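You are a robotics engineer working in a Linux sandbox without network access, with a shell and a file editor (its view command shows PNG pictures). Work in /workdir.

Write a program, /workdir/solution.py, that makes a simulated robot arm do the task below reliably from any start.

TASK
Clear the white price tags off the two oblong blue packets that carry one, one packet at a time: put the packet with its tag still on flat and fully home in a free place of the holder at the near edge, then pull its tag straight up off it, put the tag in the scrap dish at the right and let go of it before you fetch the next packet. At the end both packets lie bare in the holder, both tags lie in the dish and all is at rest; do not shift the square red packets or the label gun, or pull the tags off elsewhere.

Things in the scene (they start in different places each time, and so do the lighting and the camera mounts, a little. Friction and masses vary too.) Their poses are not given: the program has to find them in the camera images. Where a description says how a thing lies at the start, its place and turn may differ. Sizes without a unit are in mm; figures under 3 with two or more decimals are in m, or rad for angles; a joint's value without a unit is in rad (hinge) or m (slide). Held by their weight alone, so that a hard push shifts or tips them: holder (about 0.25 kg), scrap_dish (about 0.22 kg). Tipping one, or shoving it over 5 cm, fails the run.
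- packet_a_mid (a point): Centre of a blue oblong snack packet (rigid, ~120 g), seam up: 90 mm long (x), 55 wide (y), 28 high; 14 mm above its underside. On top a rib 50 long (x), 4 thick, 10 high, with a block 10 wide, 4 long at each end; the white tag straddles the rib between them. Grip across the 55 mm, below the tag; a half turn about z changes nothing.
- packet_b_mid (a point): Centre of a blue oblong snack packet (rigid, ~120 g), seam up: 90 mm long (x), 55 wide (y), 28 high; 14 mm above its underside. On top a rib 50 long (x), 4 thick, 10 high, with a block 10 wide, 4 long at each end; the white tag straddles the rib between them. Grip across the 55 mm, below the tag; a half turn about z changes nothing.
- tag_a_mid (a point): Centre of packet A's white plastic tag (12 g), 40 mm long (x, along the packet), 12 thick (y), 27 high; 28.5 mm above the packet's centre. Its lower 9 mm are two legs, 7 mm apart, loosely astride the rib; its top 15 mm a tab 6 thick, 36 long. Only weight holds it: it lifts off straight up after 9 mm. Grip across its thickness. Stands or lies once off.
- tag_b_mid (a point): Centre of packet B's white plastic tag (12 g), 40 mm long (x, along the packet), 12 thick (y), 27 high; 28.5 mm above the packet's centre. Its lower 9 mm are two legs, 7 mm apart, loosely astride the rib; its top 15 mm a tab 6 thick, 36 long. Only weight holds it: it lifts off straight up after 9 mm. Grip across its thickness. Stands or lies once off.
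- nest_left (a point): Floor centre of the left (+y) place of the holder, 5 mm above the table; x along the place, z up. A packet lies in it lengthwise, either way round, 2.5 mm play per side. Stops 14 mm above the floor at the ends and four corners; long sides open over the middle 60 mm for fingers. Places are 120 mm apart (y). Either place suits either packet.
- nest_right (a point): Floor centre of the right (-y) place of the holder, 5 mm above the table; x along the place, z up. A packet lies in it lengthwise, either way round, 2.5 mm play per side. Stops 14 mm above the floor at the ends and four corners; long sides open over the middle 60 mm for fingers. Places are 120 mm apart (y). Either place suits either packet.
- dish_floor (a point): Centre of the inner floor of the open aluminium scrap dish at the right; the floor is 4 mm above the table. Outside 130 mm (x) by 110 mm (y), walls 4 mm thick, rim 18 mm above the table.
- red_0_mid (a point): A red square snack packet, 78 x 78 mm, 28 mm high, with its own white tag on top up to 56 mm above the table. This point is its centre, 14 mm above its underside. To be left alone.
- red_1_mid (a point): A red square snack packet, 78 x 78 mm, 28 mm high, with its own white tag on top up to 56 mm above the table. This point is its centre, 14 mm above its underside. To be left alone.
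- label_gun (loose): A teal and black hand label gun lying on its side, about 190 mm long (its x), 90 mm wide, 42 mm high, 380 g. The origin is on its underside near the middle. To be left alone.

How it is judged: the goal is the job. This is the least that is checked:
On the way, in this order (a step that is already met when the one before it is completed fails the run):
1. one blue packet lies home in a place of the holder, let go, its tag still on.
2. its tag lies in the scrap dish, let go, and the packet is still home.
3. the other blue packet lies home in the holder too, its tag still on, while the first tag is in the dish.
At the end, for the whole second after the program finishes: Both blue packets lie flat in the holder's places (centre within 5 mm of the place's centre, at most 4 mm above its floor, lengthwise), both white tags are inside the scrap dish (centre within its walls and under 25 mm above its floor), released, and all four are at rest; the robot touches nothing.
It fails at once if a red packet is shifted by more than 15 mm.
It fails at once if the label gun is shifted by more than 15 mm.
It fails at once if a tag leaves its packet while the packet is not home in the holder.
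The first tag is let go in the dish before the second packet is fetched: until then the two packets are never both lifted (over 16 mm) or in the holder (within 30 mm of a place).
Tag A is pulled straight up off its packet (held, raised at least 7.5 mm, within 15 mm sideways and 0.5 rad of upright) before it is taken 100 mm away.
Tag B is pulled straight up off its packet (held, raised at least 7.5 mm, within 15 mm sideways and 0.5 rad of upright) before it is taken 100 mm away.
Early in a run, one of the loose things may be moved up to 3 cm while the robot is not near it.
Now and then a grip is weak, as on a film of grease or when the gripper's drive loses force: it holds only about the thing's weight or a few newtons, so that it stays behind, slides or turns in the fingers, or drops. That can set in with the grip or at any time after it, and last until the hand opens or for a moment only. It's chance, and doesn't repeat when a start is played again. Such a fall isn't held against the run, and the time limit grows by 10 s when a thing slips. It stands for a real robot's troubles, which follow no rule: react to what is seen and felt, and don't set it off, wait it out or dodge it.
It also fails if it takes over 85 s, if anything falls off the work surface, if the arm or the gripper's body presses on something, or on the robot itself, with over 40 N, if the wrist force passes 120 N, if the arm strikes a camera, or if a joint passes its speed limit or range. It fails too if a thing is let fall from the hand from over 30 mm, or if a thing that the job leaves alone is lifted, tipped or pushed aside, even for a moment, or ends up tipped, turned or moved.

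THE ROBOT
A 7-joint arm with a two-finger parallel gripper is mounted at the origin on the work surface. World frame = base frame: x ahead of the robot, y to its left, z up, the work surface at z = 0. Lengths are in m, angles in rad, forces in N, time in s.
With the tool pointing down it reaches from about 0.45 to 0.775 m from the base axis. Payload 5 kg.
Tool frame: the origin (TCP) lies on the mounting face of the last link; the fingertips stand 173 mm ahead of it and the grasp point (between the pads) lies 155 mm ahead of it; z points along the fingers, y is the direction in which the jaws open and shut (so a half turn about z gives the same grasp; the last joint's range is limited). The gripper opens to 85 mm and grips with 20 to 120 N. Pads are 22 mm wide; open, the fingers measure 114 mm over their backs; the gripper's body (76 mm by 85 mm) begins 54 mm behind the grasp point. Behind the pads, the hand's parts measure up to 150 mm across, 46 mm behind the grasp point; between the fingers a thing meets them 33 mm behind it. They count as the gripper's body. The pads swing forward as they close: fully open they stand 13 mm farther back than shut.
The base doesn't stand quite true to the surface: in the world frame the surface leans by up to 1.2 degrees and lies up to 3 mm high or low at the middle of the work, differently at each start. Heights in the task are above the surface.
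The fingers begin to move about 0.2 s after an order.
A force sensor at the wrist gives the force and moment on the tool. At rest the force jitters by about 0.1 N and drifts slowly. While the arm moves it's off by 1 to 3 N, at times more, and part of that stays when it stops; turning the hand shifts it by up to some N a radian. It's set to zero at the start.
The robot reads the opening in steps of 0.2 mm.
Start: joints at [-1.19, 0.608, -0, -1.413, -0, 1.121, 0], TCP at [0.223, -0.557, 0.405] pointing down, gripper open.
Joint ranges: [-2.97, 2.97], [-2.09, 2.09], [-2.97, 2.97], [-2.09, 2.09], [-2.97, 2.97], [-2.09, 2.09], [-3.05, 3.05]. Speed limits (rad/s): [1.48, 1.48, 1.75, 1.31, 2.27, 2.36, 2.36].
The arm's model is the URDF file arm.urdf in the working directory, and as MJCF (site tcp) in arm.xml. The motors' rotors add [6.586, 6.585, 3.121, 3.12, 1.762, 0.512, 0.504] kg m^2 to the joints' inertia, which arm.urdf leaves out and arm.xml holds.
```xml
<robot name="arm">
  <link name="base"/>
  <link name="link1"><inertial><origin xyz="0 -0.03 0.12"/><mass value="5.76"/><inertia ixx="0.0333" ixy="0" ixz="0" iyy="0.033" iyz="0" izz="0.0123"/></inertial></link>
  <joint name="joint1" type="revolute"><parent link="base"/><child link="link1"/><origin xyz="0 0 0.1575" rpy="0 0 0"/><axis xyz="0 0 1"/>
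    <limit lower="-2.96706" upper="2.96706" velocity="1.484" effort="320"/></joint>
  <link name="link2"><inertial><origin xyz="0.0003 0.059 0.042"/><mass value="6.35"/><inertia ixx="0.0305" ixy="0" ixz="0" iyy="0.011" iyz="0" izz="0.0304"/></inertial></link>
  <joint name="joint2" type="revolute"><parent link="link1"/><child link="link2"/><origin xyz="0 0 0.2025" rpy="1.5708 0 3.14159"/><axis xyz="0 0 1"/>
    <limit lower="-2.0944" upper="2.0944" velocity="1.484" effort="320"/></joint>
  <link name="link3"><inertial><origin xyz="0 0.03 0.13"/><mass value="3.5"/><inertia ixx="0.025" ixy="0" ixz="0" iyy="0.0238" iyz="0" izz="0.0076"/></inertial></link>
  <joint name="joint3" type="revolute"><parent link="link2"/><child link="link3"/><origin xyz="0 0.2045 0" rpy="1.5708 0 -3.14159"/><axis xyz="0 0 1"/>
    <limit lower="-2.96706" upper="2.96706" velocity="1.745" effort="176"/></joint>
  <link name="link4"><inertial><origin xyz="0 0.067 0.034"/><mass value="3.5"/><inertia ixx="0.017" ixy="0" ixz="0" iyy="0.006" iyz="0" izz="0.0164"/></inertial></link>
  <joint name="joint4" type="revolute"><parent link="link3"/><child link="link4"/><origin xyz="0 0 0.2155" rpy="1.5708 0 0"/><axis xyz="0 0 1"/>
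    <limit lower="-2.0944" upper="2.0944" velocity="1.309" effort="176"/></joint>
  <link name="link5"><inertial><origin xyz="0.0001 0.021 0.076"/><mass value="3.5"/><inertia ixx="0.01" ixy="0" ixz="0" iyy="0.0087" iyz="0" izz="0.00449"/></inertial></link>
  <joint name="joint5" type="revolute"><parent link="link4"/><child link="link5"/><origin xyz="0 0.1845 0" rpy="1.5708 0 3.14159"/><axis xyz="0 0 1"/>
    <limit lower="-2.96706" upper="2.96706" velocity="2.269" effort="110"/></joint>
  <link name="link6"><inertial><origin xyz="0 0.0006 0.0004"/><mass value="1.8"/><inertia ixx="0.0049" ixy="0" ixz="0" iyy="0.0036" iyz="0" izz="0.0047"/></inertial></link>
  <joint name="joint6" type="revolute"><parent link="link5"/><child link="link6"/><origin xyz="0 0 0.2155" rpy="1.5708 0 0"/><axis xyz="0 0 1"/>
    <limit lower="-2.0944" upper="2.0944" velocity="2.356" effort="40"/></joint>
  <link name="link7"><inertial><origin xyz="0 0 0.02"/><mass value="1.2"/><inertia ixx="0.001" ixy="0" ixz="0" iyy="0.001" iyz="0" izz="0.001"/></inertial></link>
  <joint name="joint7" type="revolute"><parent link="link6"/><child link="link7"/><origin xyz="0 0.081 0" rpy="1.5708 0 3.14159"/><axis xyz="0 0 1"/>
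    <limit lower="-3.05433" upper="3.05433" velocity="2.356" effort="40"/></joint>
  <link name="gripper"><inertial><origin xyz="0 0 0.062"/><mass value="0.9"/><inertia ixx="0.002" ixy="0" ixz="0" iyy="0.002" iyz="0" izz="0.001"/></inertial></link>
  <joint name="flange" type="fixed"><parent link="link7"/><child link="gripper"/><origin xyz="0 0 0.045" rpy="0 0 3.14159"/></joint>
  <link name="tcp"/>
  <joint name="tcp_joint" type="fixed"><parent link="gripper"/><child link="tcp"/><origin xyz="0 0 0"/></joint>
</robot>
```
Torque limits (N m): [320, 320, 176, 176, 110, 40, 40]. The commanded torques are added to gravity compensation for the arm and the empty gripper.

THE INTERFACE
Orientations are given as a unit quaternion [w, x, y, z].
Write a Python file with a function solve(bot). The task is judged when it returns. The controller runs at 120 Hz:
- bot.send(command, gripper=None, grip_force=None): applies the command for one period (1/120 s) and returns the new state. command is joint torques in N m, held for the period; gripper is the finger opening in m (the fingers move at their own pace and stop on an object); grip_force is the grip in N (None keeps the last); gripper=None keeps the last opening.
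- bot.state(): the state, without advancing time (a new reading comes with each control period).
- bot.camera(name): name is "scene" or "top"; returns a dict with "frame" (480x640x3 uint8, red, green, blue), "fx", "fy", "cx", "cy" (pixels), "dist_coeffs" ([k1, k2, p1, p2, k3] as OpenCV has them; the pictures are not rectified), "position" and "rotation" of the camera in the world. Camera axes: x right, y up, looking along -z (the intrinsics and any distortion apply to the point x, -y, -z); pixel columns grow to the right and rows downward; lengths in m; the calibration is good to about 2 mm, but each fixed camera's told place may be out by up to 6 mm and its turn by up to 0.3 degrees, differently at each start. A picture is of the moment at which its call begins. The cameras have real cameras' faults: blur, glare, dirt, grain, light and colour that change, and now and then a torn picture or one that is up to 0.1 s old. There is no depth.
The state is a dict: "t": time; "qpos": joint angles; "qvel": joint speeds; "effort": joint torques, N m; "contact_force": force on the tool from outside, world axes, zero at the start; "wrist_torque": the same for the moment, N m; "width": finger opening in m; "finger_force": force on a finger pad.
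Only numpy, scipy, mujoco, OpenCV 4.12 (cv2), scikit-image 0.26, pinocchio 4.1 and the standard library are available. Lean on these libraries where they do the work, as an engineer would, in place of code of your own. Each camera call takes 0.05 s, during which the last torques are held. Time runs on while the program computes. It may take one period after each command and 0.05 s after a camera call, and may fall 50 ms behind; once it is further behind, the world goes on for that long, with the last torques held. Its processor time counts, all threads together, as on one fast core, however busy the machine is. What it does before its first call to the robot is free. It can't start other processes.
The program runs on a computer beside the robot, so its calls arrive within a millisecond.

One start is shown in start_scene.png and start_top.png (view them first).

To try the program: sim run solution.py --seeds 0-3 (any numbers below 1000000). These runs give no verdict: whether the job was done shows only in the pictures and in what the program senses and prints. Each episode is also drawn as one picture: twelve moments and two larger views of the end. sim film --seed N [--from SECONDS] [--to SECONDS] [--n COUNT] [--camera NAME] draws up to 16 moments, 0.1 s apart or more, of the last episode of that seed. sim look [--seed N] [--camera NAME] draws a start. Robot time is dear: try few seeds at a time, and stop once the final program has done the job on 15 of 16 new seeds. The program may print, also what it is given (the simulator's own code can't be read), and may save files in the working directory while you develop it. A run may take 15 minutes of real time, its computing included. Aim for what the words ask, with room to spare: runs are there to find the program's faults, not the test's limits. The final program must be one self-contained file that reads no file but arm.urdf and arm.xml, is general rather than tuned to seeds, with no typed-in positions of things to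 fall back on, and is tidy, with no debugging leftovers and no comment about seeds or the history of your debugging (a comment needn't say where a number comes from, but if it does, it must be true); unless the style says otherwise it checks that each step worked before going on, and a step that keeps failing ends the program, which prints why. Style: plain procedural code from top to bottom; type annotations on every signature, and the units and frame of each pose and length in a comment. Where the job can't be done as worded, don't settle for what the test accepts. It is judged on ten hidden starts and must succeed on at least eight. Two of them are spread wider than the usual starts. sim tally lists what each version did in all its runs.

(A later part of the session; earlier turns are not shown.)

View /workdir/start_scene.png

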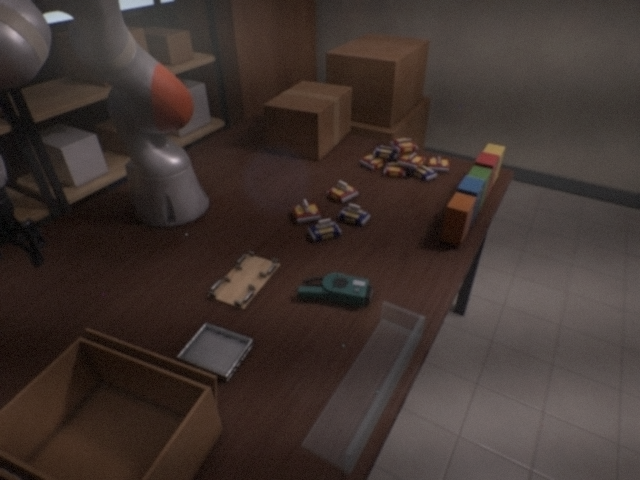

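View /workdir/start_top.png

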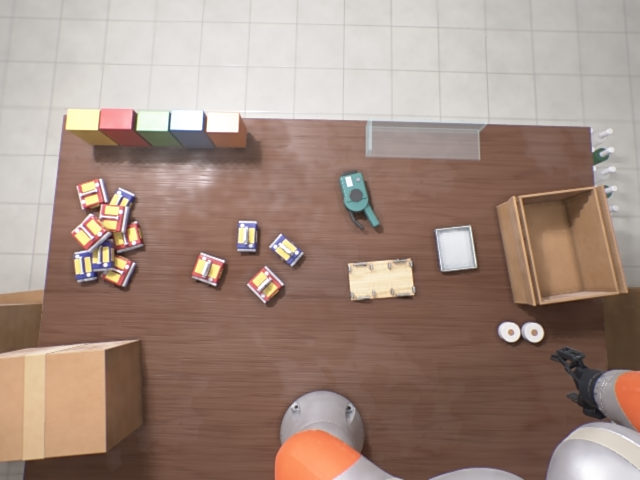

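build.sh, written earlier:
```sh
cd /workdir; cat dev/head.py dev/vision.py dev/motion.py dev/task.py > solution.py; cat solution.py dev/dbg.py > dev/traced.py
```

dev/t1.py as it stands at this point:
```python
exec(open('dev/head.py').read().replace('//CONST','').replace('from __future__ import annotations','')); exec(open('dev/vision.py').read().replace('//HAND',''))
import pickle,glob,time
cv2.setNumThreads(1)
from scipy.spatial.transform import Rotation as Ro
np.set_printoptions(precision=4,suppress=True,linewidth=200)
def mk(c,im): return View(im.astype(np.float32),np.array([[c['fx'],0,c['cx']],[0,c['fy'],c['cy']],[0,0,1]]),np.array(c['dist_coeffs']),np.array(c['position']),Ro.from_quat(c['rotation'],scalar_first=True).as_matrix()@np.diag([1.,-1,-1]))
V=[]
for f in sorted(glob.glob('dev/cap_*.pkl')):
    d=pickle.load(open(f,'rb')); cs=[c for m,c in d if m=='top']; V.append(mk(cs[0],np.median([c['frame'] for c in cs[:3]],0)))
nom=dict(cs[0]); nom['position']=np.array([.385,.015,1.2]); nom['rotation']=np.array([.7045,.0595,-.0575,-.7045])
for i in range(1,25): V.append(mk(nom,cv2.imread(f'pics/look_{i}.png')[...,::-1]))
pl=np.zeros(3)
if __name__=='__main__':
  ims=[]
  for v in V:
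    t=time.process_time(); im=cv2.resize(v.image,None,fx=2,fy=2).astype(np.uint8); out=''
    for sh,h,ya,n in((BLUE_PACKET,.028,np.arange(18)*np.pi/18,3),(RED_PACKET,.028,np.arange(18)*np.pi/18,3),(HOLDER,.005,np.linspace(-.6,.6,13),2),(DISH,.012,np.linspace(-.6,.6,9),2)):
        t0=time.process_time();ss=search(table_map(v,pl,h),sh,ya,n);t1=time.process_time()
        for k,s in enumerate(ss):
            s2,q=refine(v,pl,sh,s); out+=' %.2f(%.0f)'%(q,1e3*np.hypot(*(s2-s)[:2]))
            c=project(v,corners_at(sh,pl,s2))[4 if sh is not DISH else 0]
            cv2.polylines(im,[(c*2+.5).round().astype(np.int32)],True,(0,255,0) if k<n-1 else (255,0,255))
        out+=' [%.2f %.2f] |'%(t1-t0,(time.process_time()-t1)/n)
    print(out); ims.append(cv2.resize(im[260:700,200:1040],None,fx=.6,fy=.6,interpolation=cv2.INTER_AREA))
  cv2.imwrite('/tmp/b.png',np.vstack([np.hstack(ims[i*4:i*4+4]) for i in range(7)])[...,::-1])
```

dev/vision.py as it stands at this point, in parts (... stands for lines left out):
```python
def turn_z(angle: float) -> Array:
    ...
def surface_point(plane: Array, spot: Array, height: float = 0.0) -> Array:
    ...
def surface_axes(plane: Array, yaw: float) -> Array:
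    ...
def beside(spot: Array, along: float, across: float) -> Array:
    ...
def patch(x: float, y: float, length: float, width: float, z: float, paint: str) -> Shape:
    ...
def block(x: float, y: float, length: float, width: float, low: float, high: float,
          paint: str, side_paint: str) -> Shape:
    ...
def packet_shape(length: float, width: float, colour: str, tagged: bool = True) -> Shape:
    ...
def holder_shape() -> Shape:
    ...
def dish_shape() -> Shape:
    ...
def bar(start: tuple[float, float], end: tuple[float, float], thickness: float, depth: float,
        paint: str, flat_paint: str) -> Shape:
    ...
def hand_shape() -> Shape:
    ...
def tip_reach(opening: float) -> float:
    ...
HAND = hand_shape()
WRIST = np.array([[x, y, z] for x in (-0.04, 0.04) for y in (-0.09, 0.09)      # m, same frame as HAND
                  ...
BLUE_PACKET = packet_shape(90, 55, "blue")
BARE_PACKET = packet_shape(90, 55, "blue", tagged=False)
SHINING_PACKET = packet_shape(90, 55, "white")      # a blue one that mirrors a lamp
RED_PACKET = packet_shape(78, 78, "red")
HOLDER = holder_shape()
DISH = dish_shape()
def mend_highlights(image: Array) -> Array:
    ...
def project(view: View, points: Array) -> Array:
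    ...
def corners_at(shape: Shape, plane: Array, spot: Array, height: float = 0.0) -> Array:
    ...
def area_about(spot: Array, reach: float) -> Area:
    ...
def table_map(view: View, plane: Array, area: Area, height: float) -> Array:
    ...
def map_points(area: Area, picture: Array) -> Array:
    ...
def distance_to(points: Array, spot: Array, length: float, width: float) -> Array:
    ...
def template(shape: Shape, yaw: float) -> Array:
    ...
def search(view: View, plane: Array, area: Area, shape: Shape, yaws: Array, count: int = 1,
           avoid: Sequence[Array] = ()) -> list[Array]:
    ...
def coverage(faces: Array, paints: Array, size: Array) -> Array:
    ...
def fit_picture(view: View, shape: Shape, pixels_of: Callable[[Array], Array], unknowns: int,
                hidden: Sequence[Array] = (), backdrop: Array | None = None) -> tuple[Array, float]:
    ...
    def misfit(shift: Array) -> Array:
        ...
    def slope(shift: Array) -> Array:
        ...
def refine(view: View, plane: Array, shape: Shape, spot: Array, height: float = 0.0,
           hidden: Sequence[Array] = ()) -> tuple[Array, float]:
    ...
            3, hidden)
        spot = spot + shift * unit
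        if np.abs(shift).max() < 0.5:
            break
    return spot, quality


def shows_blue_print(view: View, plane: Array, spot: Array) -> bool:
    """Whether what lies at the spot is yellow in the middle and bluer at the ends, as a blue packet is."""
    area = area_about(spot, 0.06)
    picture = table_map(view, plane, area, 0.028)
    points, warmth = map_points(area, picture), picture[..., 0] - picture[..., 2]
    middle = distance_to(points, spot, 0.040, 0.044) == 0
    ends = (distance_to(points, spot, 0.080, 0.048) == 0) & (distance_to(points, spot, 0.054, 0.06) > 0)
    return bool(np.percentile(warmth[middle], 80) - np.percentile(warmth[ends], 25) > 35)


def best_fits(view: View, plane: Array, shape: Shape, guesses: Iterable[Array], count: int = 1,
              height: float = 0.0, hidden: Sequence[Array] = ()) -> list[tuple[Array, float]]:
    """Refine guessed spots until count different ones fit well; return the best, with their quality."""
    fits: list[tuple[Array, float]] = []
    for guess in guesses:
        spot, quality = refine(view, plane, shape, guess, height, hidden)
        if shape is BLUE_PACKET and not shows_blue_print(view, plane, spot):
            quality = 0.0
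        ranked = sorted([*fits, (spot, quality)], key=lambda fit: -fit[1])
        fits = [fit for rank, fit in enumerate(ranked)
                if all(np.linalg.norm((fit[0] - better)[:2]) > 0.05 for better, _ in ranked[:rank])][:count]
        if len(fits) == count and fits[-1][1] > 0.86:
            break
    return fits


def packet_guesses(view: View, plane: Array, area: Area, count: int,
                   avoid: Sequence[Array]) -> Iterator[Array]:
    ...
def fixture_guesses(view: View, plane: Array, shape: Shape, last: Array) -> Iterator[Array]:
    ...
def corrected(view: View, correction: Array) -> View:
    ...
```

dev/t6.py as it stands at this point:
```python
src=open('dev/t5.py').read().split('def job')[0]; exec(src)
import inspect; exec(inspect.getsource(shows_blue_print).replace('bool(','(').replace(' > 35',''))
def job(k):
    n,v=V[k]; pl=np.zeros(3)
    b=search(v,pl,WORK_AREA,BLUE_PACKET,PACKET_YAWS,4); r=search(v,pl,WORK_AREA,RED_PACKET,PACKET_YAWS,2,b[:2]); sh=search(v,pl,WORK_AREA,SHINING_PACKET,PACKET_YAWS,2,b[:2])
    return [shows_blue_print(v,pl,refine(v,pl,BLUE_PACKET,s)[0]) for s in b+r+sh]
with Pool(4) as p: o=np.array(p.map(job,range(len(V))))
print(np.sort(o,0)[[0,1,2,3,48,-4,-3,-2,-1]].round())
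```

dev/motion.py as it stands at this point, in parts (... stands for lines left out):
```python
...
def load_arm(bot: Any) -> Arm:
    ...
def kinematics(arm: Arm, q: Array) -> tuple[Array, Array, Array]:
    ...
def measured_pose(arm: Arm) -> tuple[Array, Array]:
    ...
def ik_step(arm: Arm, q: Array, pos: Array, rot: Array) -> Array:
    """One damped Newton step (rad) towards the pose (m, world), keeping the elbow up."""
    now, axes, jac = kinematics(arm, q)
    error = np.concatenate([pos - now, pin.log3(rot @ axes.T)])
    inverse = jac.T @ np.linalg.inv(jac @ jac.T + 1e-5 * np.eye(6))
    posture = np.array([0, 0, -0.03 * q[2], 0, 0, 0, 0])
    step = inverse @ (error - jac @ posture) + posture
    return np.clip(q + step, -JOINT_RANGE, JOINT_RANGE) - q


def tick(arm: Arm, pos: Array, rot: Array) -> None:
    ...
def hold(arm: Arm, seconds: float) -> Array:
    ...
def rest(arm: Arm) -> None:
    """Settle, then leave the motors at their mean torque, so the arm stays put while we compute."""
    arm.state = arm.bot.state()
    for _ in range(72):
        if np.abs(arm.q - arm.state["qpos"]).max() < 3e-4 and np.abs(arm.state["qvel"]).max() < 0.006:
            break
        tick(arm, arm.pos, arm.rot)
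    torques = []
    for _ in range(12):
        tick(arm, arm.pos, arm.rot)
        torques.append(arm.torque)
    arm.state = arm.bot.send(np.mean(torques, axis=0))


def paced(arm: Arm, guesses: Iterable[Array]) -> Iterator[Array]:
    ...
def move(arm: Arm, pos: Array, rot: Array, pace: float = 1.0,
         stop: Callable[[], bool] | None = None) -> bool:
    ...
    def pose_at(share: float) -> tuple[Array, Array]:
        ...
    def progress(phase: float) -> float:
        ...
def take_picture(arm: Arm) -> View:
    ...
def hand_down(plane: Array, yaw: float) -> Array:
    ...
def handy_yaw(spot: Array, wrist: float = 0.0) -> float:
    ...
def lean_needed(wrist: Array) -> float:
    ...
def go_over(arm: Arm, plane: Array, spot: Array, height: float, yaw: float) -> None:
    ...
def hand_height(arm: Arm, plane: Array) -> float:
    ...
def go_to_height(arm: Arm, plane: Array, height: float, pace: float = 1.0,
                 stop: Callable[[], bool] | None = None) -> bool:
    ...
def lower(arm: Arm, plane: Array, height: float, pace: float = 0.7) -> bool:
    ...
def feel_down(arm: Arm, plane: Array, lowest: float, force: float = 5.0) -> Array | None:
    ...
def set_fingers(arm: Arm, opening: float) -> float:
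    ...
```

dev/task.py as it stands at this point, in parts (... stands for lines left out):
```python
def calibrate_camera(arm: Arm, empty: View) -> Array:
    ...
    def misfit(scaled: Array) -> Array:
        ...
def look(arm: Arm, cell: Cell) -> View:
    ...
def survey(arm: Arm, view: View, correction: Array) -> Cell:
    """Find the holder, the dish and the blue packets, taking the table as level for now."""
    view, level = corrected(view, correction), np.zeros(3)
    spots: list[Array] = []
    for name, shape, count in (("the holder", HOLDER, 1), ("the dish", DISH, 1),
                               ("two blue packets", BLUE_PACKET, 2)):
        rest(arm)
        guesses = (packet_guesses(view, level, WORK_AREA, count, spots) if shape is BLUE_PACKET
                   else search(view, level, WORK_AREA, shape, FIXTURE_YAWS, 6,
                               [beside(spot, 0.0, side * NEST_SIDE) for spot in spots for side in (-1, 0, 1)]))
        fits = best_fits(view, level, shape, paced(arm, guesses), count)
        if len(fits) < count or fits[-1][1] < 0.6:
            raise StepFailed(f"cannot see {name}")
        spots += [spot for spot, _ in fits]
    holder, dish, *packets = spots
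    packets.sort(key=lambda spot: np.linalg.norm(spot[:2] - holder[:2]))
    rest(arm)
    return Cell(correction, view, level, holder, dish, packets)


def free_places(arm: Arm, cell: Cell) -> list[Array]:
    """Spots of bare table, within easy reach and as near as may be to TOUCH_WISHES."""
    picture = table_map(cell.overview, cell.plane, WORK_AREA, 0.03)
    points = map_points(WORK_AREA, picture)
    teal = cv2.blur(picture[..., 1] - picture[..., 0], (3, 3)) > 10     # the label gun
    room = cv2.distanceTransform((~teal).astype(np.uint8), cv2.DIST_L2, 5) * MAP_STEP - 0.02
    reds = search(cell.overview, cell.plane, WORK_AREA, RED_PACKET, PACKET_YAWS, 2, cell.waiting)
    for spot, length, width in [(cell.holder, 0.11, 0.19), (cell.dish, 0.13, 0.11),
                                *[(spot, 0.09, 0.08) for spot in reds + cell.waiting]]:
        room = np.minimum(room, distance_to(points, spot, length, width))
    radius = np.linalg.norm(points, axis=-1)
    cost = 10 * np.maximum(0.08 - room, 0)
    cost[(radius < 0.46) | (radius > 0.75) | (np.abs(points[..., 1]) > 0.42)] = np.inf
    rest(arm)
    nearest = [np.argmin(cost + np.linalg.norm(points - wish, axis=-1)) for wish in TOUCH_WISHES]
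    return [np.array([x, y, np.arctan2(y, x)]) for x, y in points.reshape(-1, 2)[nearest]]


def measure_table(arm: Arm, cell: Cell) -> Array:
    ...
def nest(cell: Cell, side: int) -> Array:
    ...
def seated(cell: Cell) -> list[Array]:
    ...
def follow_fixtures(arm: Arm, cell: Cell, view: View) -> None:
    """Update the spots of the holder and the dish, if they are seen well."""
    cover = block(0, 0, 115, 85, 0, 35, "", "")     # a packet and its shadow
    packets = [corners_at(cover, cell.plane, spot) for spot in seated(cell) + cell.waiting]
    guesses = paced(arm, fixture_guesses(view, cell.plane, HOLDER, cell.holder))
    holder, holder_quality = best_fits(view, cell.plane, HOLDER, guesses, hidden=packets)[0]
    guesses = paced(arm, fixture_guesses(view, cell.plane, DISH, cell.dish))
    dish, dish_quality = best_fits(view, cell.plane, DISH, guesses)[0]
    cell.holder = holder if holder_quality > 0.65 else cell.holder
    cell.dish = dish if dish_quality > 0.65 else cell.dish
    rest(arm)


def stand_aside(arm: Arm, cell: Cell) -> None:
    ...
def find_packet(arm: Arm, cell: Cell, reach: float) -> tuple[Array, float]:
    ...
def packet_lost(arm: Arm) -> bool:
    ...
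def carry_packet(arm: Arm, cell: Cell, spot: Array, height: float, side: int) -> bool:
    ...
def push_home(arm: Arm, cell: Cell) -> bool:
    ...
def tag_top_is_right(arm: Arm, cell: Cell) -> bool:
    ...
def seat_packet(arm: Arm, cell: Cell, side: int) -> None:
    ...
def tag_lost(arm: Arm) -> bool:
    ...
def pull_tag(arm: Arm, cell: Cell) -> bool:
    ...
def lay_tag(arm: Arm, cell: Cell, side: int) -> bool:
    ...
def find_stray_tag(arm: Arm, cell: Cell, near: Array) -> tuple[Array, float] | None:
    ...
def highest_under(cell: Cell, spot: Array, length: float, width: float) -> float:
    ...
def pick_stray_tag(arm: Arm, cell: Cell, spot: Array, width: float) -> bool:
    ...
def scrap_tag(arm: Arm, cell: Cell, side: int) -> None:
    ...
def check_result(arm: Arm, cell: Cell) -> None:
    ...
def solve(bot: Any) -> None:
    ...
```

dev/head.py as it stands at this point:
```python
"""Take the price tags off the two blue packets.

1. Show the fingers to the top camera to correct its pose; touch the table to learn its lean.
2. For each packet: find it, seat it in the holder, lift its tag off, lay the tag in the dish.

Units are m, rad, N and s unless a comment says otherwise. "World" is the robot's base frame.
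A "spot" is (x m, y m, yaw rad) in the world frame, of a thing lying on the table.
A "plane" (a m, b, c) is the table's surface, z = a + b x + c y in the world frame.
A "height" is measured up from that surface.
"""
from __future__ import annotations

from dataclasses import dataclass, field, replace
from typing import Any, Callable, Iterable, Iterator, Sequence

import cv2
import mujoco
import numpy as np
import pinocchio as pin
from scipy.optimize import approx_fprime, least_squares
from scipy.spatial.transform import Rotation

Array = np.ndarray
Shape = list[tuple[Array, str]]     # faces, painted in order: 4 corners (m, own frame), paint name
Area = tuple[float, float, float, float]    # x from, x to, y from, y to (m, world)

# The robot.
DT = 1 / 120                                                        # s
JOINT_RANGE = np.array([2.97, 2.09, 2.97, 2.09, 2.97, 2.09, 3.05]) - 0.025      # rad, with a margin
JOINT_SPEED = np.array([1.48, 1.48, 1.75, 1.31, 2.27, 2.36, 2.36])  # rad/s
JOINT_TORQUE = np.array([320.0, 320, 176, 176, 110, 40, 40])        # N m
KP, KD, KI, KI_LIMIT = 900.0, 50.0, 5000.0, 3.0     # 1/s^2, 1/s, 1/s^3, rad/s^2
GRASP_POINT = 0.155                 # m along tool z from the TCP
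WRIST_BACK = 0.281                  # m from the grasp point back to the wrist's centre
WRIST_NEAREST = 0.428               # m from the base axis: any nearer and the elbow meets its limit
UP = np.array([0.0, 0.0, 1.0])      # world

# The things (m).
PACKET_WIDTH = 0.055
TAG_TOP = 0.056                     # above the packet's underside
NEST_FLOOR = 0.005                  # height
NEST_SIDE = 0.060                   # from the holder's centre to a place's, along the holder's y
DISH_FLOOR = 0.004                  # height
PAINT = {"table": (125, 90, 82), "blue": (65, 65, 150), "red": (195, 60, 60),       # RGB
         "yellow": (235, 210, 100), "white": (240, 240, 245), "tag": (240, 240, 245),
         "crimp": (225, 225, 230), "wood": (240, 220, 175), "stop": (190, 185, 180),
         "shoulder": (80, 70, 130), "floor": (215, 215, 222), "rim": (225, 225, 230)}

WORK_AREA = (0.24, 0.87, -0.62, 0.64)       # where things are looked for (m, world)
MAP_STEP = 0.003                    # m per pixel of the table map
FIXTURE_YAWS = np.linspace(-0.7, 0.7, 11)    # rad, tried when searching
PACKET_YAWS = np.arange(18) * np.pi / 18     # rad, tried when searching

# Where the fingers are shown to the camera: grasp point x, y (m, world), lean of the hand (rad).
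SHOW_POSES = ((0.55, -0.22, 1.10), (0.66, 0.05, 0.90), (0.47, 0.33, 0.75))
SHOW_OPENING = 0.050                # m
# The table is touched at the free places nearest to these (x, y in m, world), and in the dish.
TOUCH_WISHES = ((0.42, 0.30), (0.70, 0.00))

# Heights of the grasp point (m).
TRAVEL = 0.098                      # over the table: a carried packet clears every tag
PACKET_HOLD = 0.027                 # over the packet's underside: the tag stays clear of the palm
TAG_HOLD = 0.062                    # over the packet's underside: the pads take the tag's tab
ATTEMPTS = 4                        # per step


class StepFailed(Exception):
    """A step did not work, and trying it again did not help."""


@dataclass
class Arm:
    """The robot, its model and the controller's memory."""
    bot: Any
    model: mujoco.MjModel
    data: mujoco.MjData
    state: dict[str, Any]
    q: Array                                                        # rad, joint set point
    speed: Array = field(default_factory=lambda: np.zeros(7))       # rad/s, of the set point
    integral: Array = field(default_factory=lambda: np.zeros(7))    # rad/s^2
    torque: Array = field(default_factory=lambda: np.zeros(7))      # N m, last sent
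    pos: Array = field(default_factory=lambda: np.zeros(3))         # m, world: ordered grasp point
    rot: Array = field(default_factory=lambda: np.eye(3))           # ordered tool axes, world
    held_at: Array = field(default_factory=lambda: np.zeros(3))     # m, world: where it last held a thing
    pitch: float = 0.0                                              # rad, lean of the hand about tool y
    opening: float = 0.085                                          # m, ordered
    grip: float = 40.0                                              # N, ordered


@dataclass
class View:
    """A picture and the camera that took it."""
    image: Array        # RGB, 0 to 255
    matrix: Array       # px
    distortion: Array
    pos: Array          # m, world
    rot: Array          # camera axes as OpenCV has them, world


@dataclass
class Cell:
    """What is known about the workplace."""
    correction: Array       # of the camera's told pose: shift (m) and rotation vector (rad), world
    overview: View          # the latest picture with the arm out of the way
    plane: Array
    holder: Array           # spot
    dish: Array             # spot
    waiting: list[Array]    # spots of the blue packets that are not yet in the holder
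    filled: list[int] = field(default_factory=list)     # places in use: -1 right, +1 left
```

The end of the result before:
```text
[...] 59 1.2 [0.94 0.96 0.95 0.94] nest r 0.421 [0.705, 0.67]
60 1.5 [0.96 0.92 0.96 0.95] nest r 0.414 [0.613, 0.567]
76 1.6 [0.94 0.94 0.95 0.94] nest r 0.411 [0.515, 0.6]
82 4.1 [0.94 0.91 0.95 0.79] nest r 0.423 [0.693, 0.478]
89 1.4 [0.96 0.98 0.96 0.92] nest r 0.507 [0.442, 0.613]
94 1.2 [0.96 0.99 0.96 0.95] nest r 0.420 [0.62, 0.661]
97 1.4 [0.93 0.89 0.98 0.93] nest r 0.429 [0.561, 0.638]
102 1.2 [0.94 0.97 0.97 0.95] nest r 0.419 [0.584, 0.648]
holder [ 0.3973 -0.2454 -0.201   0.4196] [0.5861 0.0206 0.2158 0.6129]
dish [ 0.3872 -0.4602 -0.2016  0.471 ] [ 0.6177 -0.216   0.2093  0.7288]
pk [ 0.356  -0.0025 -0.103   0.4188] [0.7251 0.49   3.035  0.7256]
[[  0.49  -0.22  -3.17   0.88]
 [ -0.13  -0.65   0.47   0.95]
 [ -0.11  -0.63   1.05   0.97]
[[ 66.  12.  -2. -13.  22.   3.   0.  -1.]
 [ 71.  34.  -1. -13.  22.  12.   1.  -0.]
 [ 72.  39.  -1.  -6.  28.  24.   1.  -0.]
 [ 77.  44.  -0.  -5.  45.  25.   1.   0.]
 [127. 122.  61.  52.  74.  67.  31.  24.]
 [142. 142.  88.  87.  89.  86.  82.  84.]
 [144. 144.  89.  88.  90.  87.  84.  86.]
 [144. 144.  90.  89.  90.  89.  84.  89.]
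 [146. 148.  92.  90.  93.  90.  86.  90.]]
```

```bash
cd /workdir; python3 - <<'E'
exec(open('dev/ed.py').read())
v='dev/vision.py'
between(v,'def shows_blue_print','def best_fits','''def shows_blue_print(view: View, plane: Array, spot: Array) -> bool:
    """Whether what lies at the spot has a blue packet's colours: some yellow, some bluer, no red."""
    area = area_about(spot, 0.06)
    picture = table_map(view, plane, area, 0.028)
    red, green, blue = picture[distance_to(map_points(area, picture), spot, 0.080, 0.050) == 0].T
    yellow_to_blue = np.ptp(np.percentile(green - blue, [5, 95]))
    return bool(yellow_to_blue > 30 and np.percentile(red - green, 90) < 0.45 * yellow_to_blue)


''')
s=open('dev/t6.py').read()
s=s.replace(".replace('bool(','(').replace(' > 35','')",".replace('bool(yellow_to_blue > 30 and','(yellow_to_blue,').replace('< 0.45 *','/')").replace("print(np.sort(o,0)[[0,1,2,3,48,-4,-3,-2,-1]].round())","print(np.sort(o,0)[[0,1,2,3,48,-4,-3,-2,-1]].transpose(2,0,1).round(2)); print([V[i][0] for i in np.argsort(o[:,1,0])[:3]], ((o[...,0]>30)&(o[...,1]<.45)).sum(0))")
open('dev/t6.py','w').write(s)
E
sh dev/build.sh; export OMP_NUM_THREADS=1 OPENBLAS_NUM_THREADS=1; python3 dev/t6.py
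```

```text
[[[ 61.83  17.77   0.6    0.92  31.98   3.1    0.62   0.59]
  [ 70.7   39.78   1.24   1.01  33.18  21.34   0.76   0.76]
  [ 84.21  47.6    1.96   1.22  41.65  36.72   0.81   0.92]
  [ 84.42  52.02   3.15   1.49  53.51  37.94   1.04   1.23]
  [124.85 121.35  80.98  75.6   89.6   83.8   86.37  80.24]
  [140.06 142.64  98.85  99.7  100.27  99.52  99.12  99.1 ]
  [142.17 142.89  99.24 100.44 100.71  99.86  99.3  100.12]
  [142.41 144.88 100.2  100.76 101.7  100.09  99.98 100.78]
  [145.17 151.41 100.34 100.78 102.4  100.88 100.43 101.42]]

 [[  0.01   0.02  -0.08   0.25   0.52   0.53  -1.24  -1.39]
  [  0.04   0.02   0.23   0.53   0.53   0.55  -0.45   0.01]
  [  0.04   0.02   0.52   0.54   0.54   0.55   0.23   0.54]
  [  0.04   0.03   0.53   0.55   0.55   0.56   0.46   0.54]
  [  0.12   0.12   0.73   0.77   0.7    0.71   0.71   0.73]
  [  0.2    0.22  13.62  22.27   0.9    0.9   27.21  25.89]
  [  0.2    0.24  19.3   29.22   0.94   0.9   32.4   26.3 ]
  [  0.24   0.28  34.03  30.43   1.01   0.95  33.93  36.93]
  [  0.33   0.9   49.36  40.83   1.06  13.82  48.5   58.87]]]
[74, 9, 'dev/run_4212623.pkl'] [97 96  1  0  0  0  1  0]
```

```bash
cd /workdir; cat > dev/show.sh <<'E'
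grep -v -e set_fingers -e 'True$' -e free_pl -e survey -e 'refine (21' dev/log_*.txt | cut -c9-190 | sed 's/.txt//; s/feel_down.*h 0/feel h 0/' | cut -c1-110
E
rm dev/log_*; (for s in 11 127 102 125; do sim run dev/traced.py --seeds $s | grep -v -e '^1 run'; done);  sh dev/show.sh
```

```text
seed 11: ran (63.73 s, 3.7 s of it while the program computed)
  peaks (forces smoothed over 0.04 s; joint_speed as a share of its limit): {'wrist_N': 17.04, 'joint_speed': 0.84}
  printed:
    Done: both packets lie bare in the holder and both tags are in the dish.
    key 3704328
seed 11 drawn, picture: /workdir/pics/film_23_11.png
seed 127: ran (58.83 s, 2.97 s of it while the program computed)
  peaks (forces smoothed over 0.04 s; joint_speed as a share of its limit): {'wrist_N': 16.28, 'joint_speed': 0.85}
  printed:
    Done: both packets lie bare in the holder and both tags are in the dish.
    key 3794270
seed 127 drawn, picture: /workdir/pics/film_24_127.png
seed 102: ran (59.68 s, 2.88 s of it while the program computed)
  peaks (forces smoothed over 0.04 s; joint_speed as a share of its limit): {'wrist_N': 13.22, 'joint_speed': 0.85}
  printed:
    Done: both packets lie bare in the holder and both tags are in the dish.
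    key 3818605
seed 102 drawn, picture: /workdir/pics/film_25_102.png
seed 125: ran (62.5 s, 3.69 s of it while the program computed)
  peaks (forces smoothed over 0.04 s; joint_speed as a share of its limit): {'wrist_N': 16.3, 'joint_speed': 0.84}
  printed:
    Done: both packets lie bare in the holder and both tags are in the dish.
    key 3725202
seed 125 drawn, picture: /workdir/pics/film_26_125.png
3704328:      hand [-0.4102  1.3486] 0.78
3704328:      hand [-0.2063  0.5471] 0.82
3704328:      hand [0.0489 0.6603] 0.84
3704328:  8.9 calibrate_camera [ 0.0031 -0.0006 -0.0009 -0.0001 -0.0021 -0.0038]
3704328:  9.8 refine (65, ([ 0.4023, -0.1465, -0.1966]), 0.92, 'd', ([ 0.0003, -0.0005, -0.0566]))
3704328: 11.3 refine (36, ([0.5129, 0.3917, 1.348 ]), 0.93, 'd', ([-0.0001, -0.0023, -0.0483]))
3704328: 11.7 refine (36, ([0.5998, 0.2545, 2.7151]), 0.95, 'd', ([-0.0002, -0.0015, -0.0774]))
3704328: 15.2 feel h 0.0128', ([0.417 , 0.292 , 0.0126]))
3704328: 18.1 feel h 0.0165', ([ 0.645 , -0.005 ,  0.0164]))
3704328: 20.9 feel h 0.0228', ([ 0.5744, -0.4238,  0.0227]))
3704328: 21.4 measure_table [-0.0066  0.0075 -0.0067]
3704328: 24.1 refine (36, ([0.6007, 0.2553, 2.7088]), 0.95, 'd', ([-0.001 , -0.0042, -0.0837]))
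3704328: 25.1 refine (65, ([ 0.409 , -0.1644, -0.1929]), 0.9, 'd', ([ 0.0067, -0.0179,  0.0037]))
3704328: 33.6 feel h 0.0323', ([ 0.3972, -0.223 ,  0.03  ]))
3704328: 35.8 GRIP weak f=23.4 w=0.0053 z=0.096
3704328: 36.0 GRIP firm f=28.1 w=0.0049 z=0.096
3704328: 38.6 feel h 0.0409', ([ 0.5522, -0.4348,  0.0413]))
3704328: 41.9 refine (36, ([0.5134, 0.3934, 1.3546]), 0.9, 'd', ([-0.0015, -0.0003, -0.0417]))
3704328: 42.8 refine (65, ([ 0.4092, -0.162 , -0.193 ]), 0.85, 'd', ([ 0.0002,  0.0023, -0.0001]))
3704328: 43.3 refine (65, ([ 0.409 , -0.1616, -0.1939]), 0.85, 'd', ([ 0.001 ,  0.0038, -0.0009]))
3704328: 51.9 feel h 0.0322', ([ 0.4205, -0.1029,  0.0293]))
3704328: 57.3 feel h 0.0371', ([ 0.5947, -0.4129,  0.0377]))
3704328: 60.7 refine (26, ([ 0.3956, -0.2261, -0.2087]), 0.61, 'd', ([-0.0021, -0.0052, -0.0157]))
3704328: 61.6 refine (26, ([ 0.423 , -0.103 , -0.1876]), 0.5, 'd', ([0.0023, 0.0002, 0.0054]))
3725202:      hand [0.1838 1.2104] 0.82
3725202:      hand [-0.0284  0.1773] 0.94
3725202:      hand [-0.4658  0.3318] 0.91
3725202:  8.9 calibrate_camera [ 0.0025  0.0006 -0.0023 -0.0002 -0.0018 -0.0009]
3725202:  9.8 refine (65, ([ 0.5199, -0.216 , -0.1296]), 0.98, 'd', ([ 0.0009, -0.001 ,  0.0104]))
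3725202: 11.2 refine (36, ([0.4493, 0.0998, 0.0491]), 0.95, 'd', ([-0.0007, -0.0032,  0.0491]))
3725202: 11.6 refine (36, ([ 0.3017, -0.5446,  0.1893]), 0.87, 'd', ([0.0017, 0.0004, 0.0148]))
3725202: 12.5 refine (36, ([0.3536, 0.4311, 0.8708]), 0.94, 'd', ([ 0.0026, -0.0049, -0.0019]))
3725202: 16.0 feel h 0.0176', ([0.42  , 0.301 , 0.0174]))
3725202: 19.3 feel h 0.0191', ([ 0.723 , -0.011 ,  0.0189]))
3725202: 22.4 feel h 0.0193', ([ 0.5313, -0.4232,  0.0191]))
3725202: 22.9 measure_table [-0.006   0.0095  0.0045]
3725202: 25.8 refine (36, ([0.4497, 0.1   , 0.0486]), 0.95, 'd', ([ 0.0014, -0.0018,  0.0486]))
3725202: 26.2 refine (65, ([ 0.5295, -0.2301, -0.1268]), 0.97, 'd', ([ 0.0096, -0.0141,  0.0029]))
3725202: 34.0 feel h 0.0324', ([ 0.5216, -0.2898,  0.03  ]))
3725202: 38.1 feel h 0.0370', ([ 0.5134, -0.4413,  0.0337]))
3725202: 41.8 refine (36, ([0.3537, 0.4314, 0.8686]), 0.94, 'd', ([ 0.0041, -0.0047, -0.0041]))
3725202: 42.7 refine (65, ([ 0.5291, -0.2323, -0.1306]), 0.98, 'd', ([-0.0004, -0.0022, -0.0038]))
3725202: 51.1 feel h 0.0462', ([ 0.5365, -0.173 ,  0.0444]))
3725202: 52.2 feel h 0.0323', ([ 0.5366, -0.17  ,  0.0305]))
3725202: 56.5 feel h 0.0371', ([ 0.549 , -0.4085,  0.0344]))
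3725202: 59.5 refine (26, ([ 0.5223, -0.2899, -0.1297]), 0.82, 'd', ([0.0011, 0.0019, 0.0008]))
3725202: 60.4 refine (26, ([ 0.5379, -0.1701, -0.1388]), 0.75, 'd', ([ 0.0011,  0.0028, -0.0082]))
3794270:      hand [-0.9459  0.0237] 0.61
3794270:      hand [-0.2075 -0.2822] 0.78
3794270:      hand [-0.4668  0.5246] 0.86
3794270:  8.9 calibrate_camera [ 0.0005 -0.0016 -0.0029 -0.0015  0.     -0.0007]
3794270:  9.8 refine (65, ([ 0.4183, -0.1866,  0.1655]), 0.94, 'd', ([-0.0017,  0.0014,  0.0255]))
3794270: 11.6 refine (36, ([0.5153, 0.0993, 1.7765]), 0.95, 'd', ([-0.0037, -0.0007,  0.0312]))
3794270: 12.2 refine (36, ([0.446 , 0.3995, 1.2689]), 0.94, 'd', ([-0.001 , -0.0005,  0.0472]))
3794270: 15.4 feel h 0.0151', ([0.417 , 0.277 , 0.0149]))
3794270: 18.3 feel h 0.0174', ([0.657 , 0.01  , 0.0172]))
3794270: 21.2 feel h 0.0198', ([ 0.5577, -0.357 ,  0.0195]))
3794270: 21.7 measure_table [-0.0081  0.011   0.0013]
3794270: 24.5 refine (36, ([0.5157, 0.0995, 1.7759]), 0.95, 'd', ([-0.0045, -0.0018,  0.0306]))
3794270: 24.9 refine (65, ([ 0.4186, -0.1875,  0.1664]), 0.93, 'd', ([ 0.0003, -0.0009,  0.0009]))
3794270: 31.9 feel h 0.0323', ([ 0.4282, -0.2467,  0.0284]))
3794270: 34.6 GRIP weak f=23.3 w=0.0053 z=0.095
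3794270: 34.8 GRIP firm f=29.2 w=0.0049 z=0.095
3794270: 36.1 feel h 0.0397', ([ 0.524 , -0.3701,  0.0367]))
3794270: 39.5 refine (36, ([0.4464, 0.4003, 1.267 ]), 0.94, 'd', ([-0.0015, -0.0012,  0.0452]))
3794270: 40.4 refine (65, ([ 0.4186, -0.1875,  0.1664]), 0.95, 'd', ([-0.,  0.,  0.]))
3794270: 48.3 feel h 0.0326', ([ 0.4083, -0.1284,  0.0287]))
3794270: 53.2 feel h 0.0372', ([ 0.56  , -0.3384,  0.0347]))
3794270: 56.0 refine (26, ([ 0.4296, -0.247 ,  0.1782]), 0.71, 'd', ([ 0.0011, -0.0004,  0.0118]))
3794270: 56.7 refine (26, ([ 0.4084, -0.1285,  0.1418]), 0.65, 'd', ([-0.0002, -0.0001, -0.0246]))
3818605:      hand [-1.8329 -1.9014] 0.94
3818605:      hand [-0.3955  0.1605] 0.74
3818605:      hand [0.2217 0.6161] 0.88
3818605:  8.9 calibrate_camera [-0.0022 -0.0028 -0.0019 -0.0018  0.0021 -0.0033]
3818605:  9.7 refine (65, ([ 0.5511, -0.1322, -0.0798]), 0.97, 'd', ([-0.0009, -0.0012,  0.0602]))
3818605: 11.2 refine (36, ([0.4032, 0.3372, 1.404 ]), 0.93, 'd', ([-0.0018, -0.0028,  0.0077]))
3818605: 11.8 refine (36, ([0.6326, 0.217 , 1.4578]), 0.97, 'd', ([-0.0034,  0.    ,  0.0616]))
3818605: 14.7 feel h 0.0200', ([0.522 , 0.307 , 0.0199]))
3818605: 17.4 feel h 0.0169', ([0.615 , 0.04  , 0.0168]))
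3818605: 20.7 feel h 0.0156', ([ 0.5664, -0.4262,  0.0154]))
3818605: 21.2 measure_table [-0.0018  0.      0.0115]
3818605: 24.4 refine (36, ([0.6325, 0.2171, 1.4575]), 0.97, 'd', ([-0.0021, -0.0019,  0.0612]))
3818605: 24.8 refine (65, ([ 0.5304, -0.1373, -0.0796]), 0.97, 'd', ([-0.0207, -0.0051,  0.0002]))
3818605: 32.5 feel h 0.0323', ([ 0.5256, -0.1975,  0.0281]))
3818605: 36.9 feel h 0.0371', ([ 0.5477, -0.4439,  0.0302]))
3818605: 40.3 refine (36, ([0.403 , 0.337 , 1.4023]), 0.93, 'd', ([-0.0022, -0.0023,  0.0061]))
3818605: 41.2 refine (65, ([ 0.5301, -0.1357, -0.0885]), 0.98, 'd', ([-0.0003,  0.0016, -0.0089]))
3818605: 48.6 feel h 0.0324', ([ 0.5354, -0.0763,  0.0297]))
3818605: 53.3 feel h 0.0371', ([ 0.5871, -0.4149,  0.0306]))
3818605: 56.6 refine (26, ([ 0.5287, -0.1992, -0.0894]), 0.74, 'd', ([ 0.0039, -0.0037, -0.0009]))
3818605: 57.6 refine (26, ([ 0.5375, -0.0778, -0.0913]), 0.7, 'd', ([ 0.0022, -0.0018, -0.0028]))
```

```bash
cd /workdir; python3 - <<'E'
import pickle,numpy as np
np.set_printoptions(precision=2,suppress=True,linewidth=200)
L=pickle.load(open('dev/run_3818605.pkl','rb'))[0]
q=[l for l in L if 9.3<l[0]<10.6]
for l in q[::4]: print(l[0],(l[7]-L[[x[0] for x in L].index(q[-1][0])][7])*1e3)
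E
```

```text
9.3083 [-2.24 -0.01  3.38  0.02 -2.58  1.32  1.44]
9.3417 [-2.08 -0.02  3.14  0.03 -2.41  1.23  1.33]
9.375 [-1.9  -0.    2.91  0.01 -2.23  1.14  1.24]
9.4083 [-1.75  0.01  2.67 -0.   -2.04  1.04  1.17]
9.4417 [-1.61  0.01  2.46 -0.03 -1.89  0.94  1.07]
9.475 [-1.47  0.01  2.26 -0.04 -1.72  0.87  0.98]
9.6167 [-1.12 -0.02  1.66 -0.08 -1.32  0.73  0.8 ]
9.65 [-1.19 -0.02  1.76 -0.04 -1.39  0.72  0.81]
9.6833 [-1.19 -0.01  1.77 -0.02 -1.38  0.68  0.77]
9.7167 [-1.12 -0.01  1.71 -0.03 -1.3   0.63  0.71]
9.95 [ 0.61  0.08 -0.74 -0.15  0.55  0.02 -0.09]
9.9833 [-0.15  0.05  0.29 -0.08 -0.23  0.27  0.24]
10.0167 [-0.77  0.01  1.16  0.   -0.88  0.44  0.5 ]
10.05 [-1.03 -0.02  1.52  0.06 -1.18  0.51  0.6 ]
10.0833 [-1.06 -0.04  1.54  0.05 -1.2   0.51  0.58]
10.1167 [-0.99 -0.05  1.38  0.01 -1.09  0.46  0.51]
10.15 [-0.82 -0.04  1.18 -0.   -0.93  0.39  0.44]
10.1833 [-0.65 -0.04  0.95  0.   -0.74  0.33  0.37]
10.2167 [-0.5  -0.01  0.76  0.02 -0.6   0.27  0.29]
10.25 [-0.38 -0.02  0.58  0.01 -0.46  0.18  0.23]
10.2833 [-0.27 -0.01  0.42 -0.   -0.37  0.13  0.19]
10.3167 [-0.19  0.    0.27 -0.   -0.27  0.09  0.11]
10.5167 [ 0.08 -0.11  0.02 -0.14  0.09 -0.03  0.03]
10.55 [ 0.03 -0.06  0.03 -0.07  0.03 -0.01  0.03]
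10.5833 [-0.   -0.01  0.02 -0.01  0.    0.    0.01]
```

```bash
cd /workdir; python3 - <<'E'
exec(open('dev/ed.py').read())
h='dev/head.py';v='dev/vision.py';t='dev/task.py';m='dev/motion.py'
sub(m,("-0.03 * q[2]","-min(4 * np.linalg.norm(error), 0.5) * q[2]"),("< 3e-4 and np.abs(arm.state[\"qvel\"]).max() < 0.006","< 4e-4 and np.abs(arm.state[\"qvel\"]).max() < 0.008"))
sub(t,("    cell.holder = holder if holder_quality > 0.65 else cell.holder\n    cell.dish = dish if dish_quality > 0.65 else cell.dish\n",
"""    # A partly covered holder is measured less exactly: believe only a clear shift.
    if holder_quality > 0.65 and (not cell.filled or np.linalg.norm((holder - cell.holder)[:2]) > 0.004):
        cell.holder = holder
    if dish_quality > 0.65:
        cell.dish = dish
"""),
("packet_guesses(view, level, WORK_AREA,","packet_guesses(view, level, PACKET_AREA,"),
("cell.plane, WORK_AREA, RED_PACKET","cell.plane, PACKET_AREA, RED_PACKET"))
sub(h,("MAP_STEP =","PACKET_AREA = (0.24, 0.87, -0.30, 0.64)     # the part of it that is searched for packets (m, world)\nMAP_STEP ="))
E
cat > dev/fault.py <<'E'

# ---- fault injection: FAULTS = [(function, call number, distance m left to the goal or None, drop seconds)]
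_go=go_over; CNT={}; G['drop']=None
def go_over(arm,plane,spot,height,yaw):
    import sys
    who=sys._getframe(1).f_code.co_name; key=(who, arm.state['width']>arm.opening+.003 and arm.state['finger_force']>5)
    CNT[key]=CNT.get(key,0)+1; G['goal']=None
    for w,n,d in FAULTS:
        if key==(w,True) and CNT[key]==n: G['goal']=(spot[:2].copy(),d)
    _go(arm,plane,spot,height,yaw); G['goal']=None
_t2=tick
def tick(arm,pos,rot):
    if G.get('goal') and np.linalg.norm(pos[:2]-G['goal'][0])<G['goal'][1]:
        G['goal']=None; G['drop']=(arm.state['t']+.17,arm.state['width']+.008); EV.append('%5.1f INJECT %s'%(arm.state['t'],pos))
    _t2(arm,pos,rot)
class Bot:
    def __init__(s,b): s.b=b; s.state=b.state; s.camera=b.camera
    def send(s,c,gripper=None,grip_force=None):
        if G['drop'] and s.b.state()['t']<G['drop'][0]: gripper=G['drop'][1]
        return s.b.send(c,gripper=gripper,grip_force=grip_force)
_s2=solve
def solve(bot): _s2(Bot(bot))
E
cat > dev/inj.sh <<'E'
cd /workdir; (cat dev/traced.py; echo "FAULTS=$2"; cat dev/fault.py) > dev/injected.py; sim run dev/injected.py --seeds $1 | grep -v '^1 run'
E
sh dev/build.sh; rm dev/log_*; sh dev/inj.sh 21 "[('carry_packet',1,.3),('lay_tag',2,.27)]"; sh dev/inj.sh 22 "[('lay_tag',1,9),('carry_packet',2,.1)]"; sh dev/show.sh
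```

```text
seed 21: ran (63.26 s, 3.06 s of it while the program computed)
  peaks (forces smoothed over 0.04 s; joint_speed as a share of its limit): {'wrist_N': 12.65, 'joint_speed': 0.77}
  printed:
    The packet is not home; fetching it again.
    The tag was dropped; looking for it.
    Done: both packets lie bare in the holder and both tags are in the dish.
    key 4260282
seed 21 drawn, picture: /workdir/pics/film_27_21.png
seed 22: ran (92.4 s, 13.07 s of it while the program computed)
  peaks (forces smoothed over 0.04 s; joint_speed as a share of its limit): {'wrist_N': 53.38, 'joint_speed': 0.82}
  printed:
    The tag was dropped; looking for it.
    The packet is not home; fetching it again.
    The packet is not home; fetching it again.
    The packet is not home; fetching it again.
    Stopped: cannot see the next blue packet lying flat with its tag up.
    key 3869659
seed 22 drawn, picture: /workdir/pics/film_28_22.png
3869659:      hand [1.0804 1.1516] 0.74
3869659:      hand [-0.2347 -0.6964] 0.84
3869659:      hand [-0.419   0.1628] 0.88
3869659:  6.0 calibrate_camera [ 0.0016  0.0013 -0.0023  0.0005 -0.0008  0.002 ]
3869659:  6.3 refine (65, ([ 0.5701, -0.0141,  0.0631]), 0.96, 'd', ([-0.0029, -0.0001, -0.0769]))
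3869659:  8.0 refine (36, ([0.5886, 0.1701, 1.9303]), 0.91, 'd', ([-0.0054, -0.0039,  0.0104]))
3869659:  8.7 refine (36, ([0.5671, 0.3336, 1.1144]), 0.91, 'd', ([-0.0029, -0.0024,  0.0672]))
3869659: 12.1 feel h 0.0175', ([0.33  , 0.322 , 0.0174]))
3869659: 15.7 feel h 0.0161', ([0.705 , 0.001 , 0.0159]))
3869659: 18.6 feel h 0.0234', ([ 0.5897, -0.3979,  0.0233]))
3869659: 19.0 measure_table [ 0.0039 -0.0084 -0.0058]
3869659: 21.0 refine (36, ([0.5889, 0.1703, 1.9311]), 0.91, 'd', ([-0.0048, -0.0019,  0.0113]))
3869659: 21.5 refine (65, ([ 0.5601, -0.0019,  0.0601]), 0.96, 'd', ([-0.01  ,  0.0122, -0.0029]))
3869659: 29.2 feel h 0.0323', ([ 0.564 , -0.0616,  0.0316]))
3869659: 31.4 INJECT [ 0.5645 -0.0612  0.0975]
3869659: 31.6 GRIP weak f=18.7 w=0.0055 z=0.098
3869659: 31.6 GRIP none f=0.0 w=0.0074 z=0.098
3869659: 32.5 lay_tag False
3869659: 34.4 find_stray_tag (([ 0.5922, -0.1488, -2.6009]), 0.030357032951124175)
3869659: 37.3 feel h 0.0165', ([ 0.5924, -0.1487,  0.016 ]))
3869659: 37.6 GRIP weak f=0.0 w=0.0404 z=0.019
3869659: 37.7 GRIP none f=0.3 w=0.0386 z=0.019
3869659: 41.1 feel h 0.0262', ([ 0.5719, -0.4136,  0.0275]))
3869659: 43.8 refine (36, ([0.5674, 0.3347, 1.1274]), 0.91, 'd', ([-0.0046, -0.0009, -0.0944]))
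3869659: 44.3 refine (65, ([ 0.5609, -0.002 ,  0.0666]), 0.97, 'd', ([ 0.0008, -0.0001,  0.0064]))
3869659: 48.4 GRIP weak f=23.7 w=0.0545 z=0.027
3869659: 48.5 GRIP none f=0.0 w=0.0547 z=0.041
3869659: 48.9 carry_packet False
3869659: 52.1 refine (36, ([0.5679, 0.3346, 1.1348]), 0.92, 'd', ([-0.0021, -0.0025, -0.0869]))
3869659: 52.6 refine (65, ([ 0.5605, -0.0019,  0.0635]), 0.97, 'd', ([0.0004, 0.    , 0.0033]))
3869659: 57.9 INJECT [0.5768 0.1559 0.0962]
3869659: 58.1 GRIP weak f=24.9 w=0.0545 z=0.097
3869659: 58.1 GRIP none f=0.0 w=0.0564 z=0.097
3869659: 59.1 feel h 0.0617', ([0.557 , 0.0584, 0.06  ]))
3869659: 59.3 feel h 0.0614', ([0.557 , 0.0584, 0.0599]))
3869659: 59.3 push_home False
3869659: 62.2 feel h 0.0751', ([0.5571, 0.0584, 0.0739]))
3869659: 63.0 tag_top_is_right False
3869659: 65.3 refine (36, ([0.4063, 0.0876, 1.2218]), 0.56, 'd', ([0.    , 0.    , 0.0001]))
3869659: 65.6 refine (36, ([0.4175, 0.0997, 1.4794]), 0.63, 'd', ([0.0082, 0.0032, 0.0832]))
3869659: 66.6 refine (36, ([0.4037, 0.078 , 1.199 ]), 0.59, 'd', ([ 0.0008, -0.0001, -0.0227]))
3869659: 66.8 refine (36, ([0.4189, 0.0996, 1.4696]), 0.64, 'd', ([0.0091, 0.0026, 0.2479]))
3869659: 68.2 refine (36, ([0.4303, 0.0937, 1.573 ]), 0.65, 'd', ([-0.    ,  0.0002,  0.0022]))
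3869659: 68.5 refine (36, ([0.4295, 0.0999, 1.5745]), 0.65, 'd', ([-0.0008,  0.0004,  0.0037]))
3869659: 68.7 refine (36, ([0.4303, 0.0836, 1.5708]), 0.66, 'd', ([0., 0., 0.]))
3869659: 68.8 refine (36, ([0.429 , 0.1041, 1.5691]), 0.64, 'd', ([-0.0013,  0.0006, -0.0017]))
3869659: 69.7 refine (36, ([0.5605, 0.0794, 2.9417]), 0.6, 'd', ([-0.0018,  0.0039, -0.0253]))
3869659: 70.2 refine (36, ([0.4106, 0.0964, 1.2137]), 0.45, 'd', ([ 0.0013, -0.0001, -0.008 ]))
3869659: 70.4 refine (36, ([0.5717, 0.0735, 3.0877]), 0.57, 'd', ([-0.0004, -0.0003,  0.1207]))
3869659: 70.9 refine (36, ([0.5589, 0.0813, 2.9582]), 0.61, 'd', ([ 0.0064,  0.004 , -0.0088]))
3869659: 71.7 refine (36, ([0.559 , 0.0807, 2.9503]), 0.63, 'd', ([ 0.0001, -0.0006, -0.0079]))
3869659: 71.9 refine (65, ([ 0.5617, -0.001 ,  0.0522]), 0.68, 'd', ([ 0.0016,  0.0009, -0.008 ]))
3869659: 72.4 refine (65, ([0.5613, 0.0072, 0.0394]), 0.69, 'd', ([-0.0038,  0.0041, -0.0208]))
3869659: 75.6 carry_packet False
3869659: 78.3 refine (36, ([0.4863, 0.2364, 0.0251]), 0.62, 'd', ([ 0.0003, -0.0023, -0.1495]))
3869659: 79.0 refine (36, ([0.4317, 0.1022, 1.7052]), 0.65, 'd', ([-0.0003,  0.0015,  0.1344]))
3869659: 79.6 refine (36, ([ 0.478 ,  0.233 , -0.0991]), 0.77, 'd', ([ 0.0018, -0.004 , -0.2737]))
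3869659: 80.6 refine (36, ([0.4895, 0.2395, 0.1381]), 0.6, 'd', ([-0.0064, -0.0009, -0.0364]))
3869659: 81.5 refine (36, ([ 0.4778,  0.2331, -0.1041]), 0.77, 'd', ([-0.0082, -0.0056, -0.2786]))
3869659: 82.7 refine (36, ([ 0.4779,  0.2332, -0.105 ]), 0.77, 'd', ([-0.0051, -0.0055, -0.2796]))
3869659: 83.5 refine (36, ([ 0.4779,  0.2331, -0.0976]), 0.77, 'd', ([ 0.0017, -0.0039, -0.2722]))
3869659: 84.2 refine (36, ([0.4895, 0.2403, 0.1223]), 0.6, 'd', ([-0.0064, -0.0001, -0.0522]))
3869659: 85.3 refine (36, ([0.4277, 0.0931, 1.6142]), 0.65, 'd', ([-0.0044,  0.0014,  0.2179]))
3869659: 86.3 refine (36, ([0.432 , 0.0977, 1.5708]), 0.62, 'd', ([-0.,  0.,  0.]))
3869659: 86.5 refine (36, ([0.4285, 0.0834, 1.5788]), 0.67, 'd', ([-0.0018,  0.0016,  0.1825]))
3869659: 87.0 refine (36, ([0.4276, 0.1044, 1.5871]), 0.62, 'd', ([-0.0062,  0.0028,  0.1908]))
3869659: 88.2 refine (36, ([0.4171, 0.0999, 1.4624]), 0.62, 'd', ([0.003 , 0.0022, 0.0662]))
3869659: 88.9 refine (36, ([0.4181, 0.0989, 1.4726]), 0.62, 'd', ([0.0041, 0.0042, 0.0763]))
3869659: 89.6 refine (36, ([0.4151, 0.0888, 1.4184]), 0.59, 'd', ([0.0028, 0.0009, 0.0221]))
3869659: 90.3 refine (36, ([0.4176, 0.1085, 1.4729]), 0.63, 'd', ([0.0019, 0.001 , 0.0767]))
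4260282:      hand [-2.0861 -1.7513] 0.86
4260282:      hand [-0.1394 -0.1499] 0.82
4260282:      hand [-0.6376  0.172 ] 0.84
4260282:  6.0 calibrate_camera [-0.0025 -0.0033 -0.0031 -0.0028  0.002   0.0001]
4260282:  6.3 refine (65, ([ 0.5438, -0.0001, -0.1627]), 0.96, 'd', ([ 0.0008, -0.0011, -0.0227]))
4260282:  7.6 refine (36, ([0.4374, 0.2344, 0.3734]), 0.96, 'd', ([-0.0006, -0.0026,  0.0244]))
4260282:  8.2 refine (36, ([0.6863, 0.0985, 2.3578]), 0.93, 'd', ([-0.0037, -0.0035, -0.0857]))
4260282: 11.3 feel h 0.0215', ([0.348 , 0.328 , 0.0214]))
4260282: 14.0 feel h 0.0188', ([0.582 , 0.172 , 0.0187]))
4260282: 16.8 feel h 0.0268', ([ 0.5601, -0.2348,  0.0266]))
4260282: 17.2 measure_table [ 0.0123 -0.0175 -0.0089]
4260282: 18.6 refine (36, ([0.6859, 0.0982, 2.3564]), 0.93, 'd', ([-0.0054, -0.0023,  0.0875]))
4260282: 19.1 refine (65, ([ 0.5434,  0.0001, -0.1639]), 0.97, 'd', ([-0.0004,  0.0002, -0.0012]))
4260282: 23.1 INJECT [0.6876 0.099  0.0974]
4260282: 23.3 GRIP weak f=25.3 w=0.0545 z=0.098
4260282: 23.3 GRIP none f=0.0 w=0.0564 z=0.098
4260282: 24.3 carry_packet False
4260282: 26.4 refine (36, ([0.6741, 0.0831, 2.401 ]), 0.93, 'd', ([-0.0029, -0.0016, -0.0425]))
4260282: 26.9 refine (65, ([ 0.5434,  0.0001, -0.1637]), 0.97, 'd', ([-0.    , -0.    ,  0.0003]))
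4260282: 33.2 feel h 0.0324', ([ 0.5342, -0.0588,  0.0358]))
4260282: 37.2 feel h 0.0371', ([ 0.5596, -0.2453,  0.0417]))
4260282: 39.4 refine (36, ([0.4366, 0.2338, 0.382 ]), 0.96, 'd', ([-0.0028, -0.0026,  0.033 ]))
4260282: 40.1 refine (65, ([ 0.5433,  0.0004, -0.1642]), 0.97, 'd', ([-0.0001,  0.0004, -0.0005]))
4260282: 46.7 feel h 0.0323', ([0.5537, 0.0596, 0.0342]))
4260282: 49.1 INJECT [0.5625 0.0427 0.1002]
4260282: 49.3 GRIP weak f=18.8 w=0.0055 z=0.101
4260282: 49.4 GRIP none f=0.0 w=0.0074 z=0.101
4260282: 49.8 lay_tag False
4260282: 51.3 find_stray_tag (([ 0.6163, -0.1627,  2.8205]), 0.03047399286810567)
4260282: 54.5 feel h 0.0144', ([ 0.6165, -0.1625,  0.0172]))
4260282: 58.9 feel h 0.0229', ([ 0.6028, -0.2241,  0.0266]))
4260282: 61.0 refine (26, ([ 0.5333, -0.0595, -0.1578]), 0.69, 'd', ([-0.0003, -0.0004,  0.0058]))
4260282: 61.3 refine (26, ([ 0.5545,  0.0587, -0.1726]), 0.58, 'd', ([ 0.0013, -0.0005, -0.009 ]))
```

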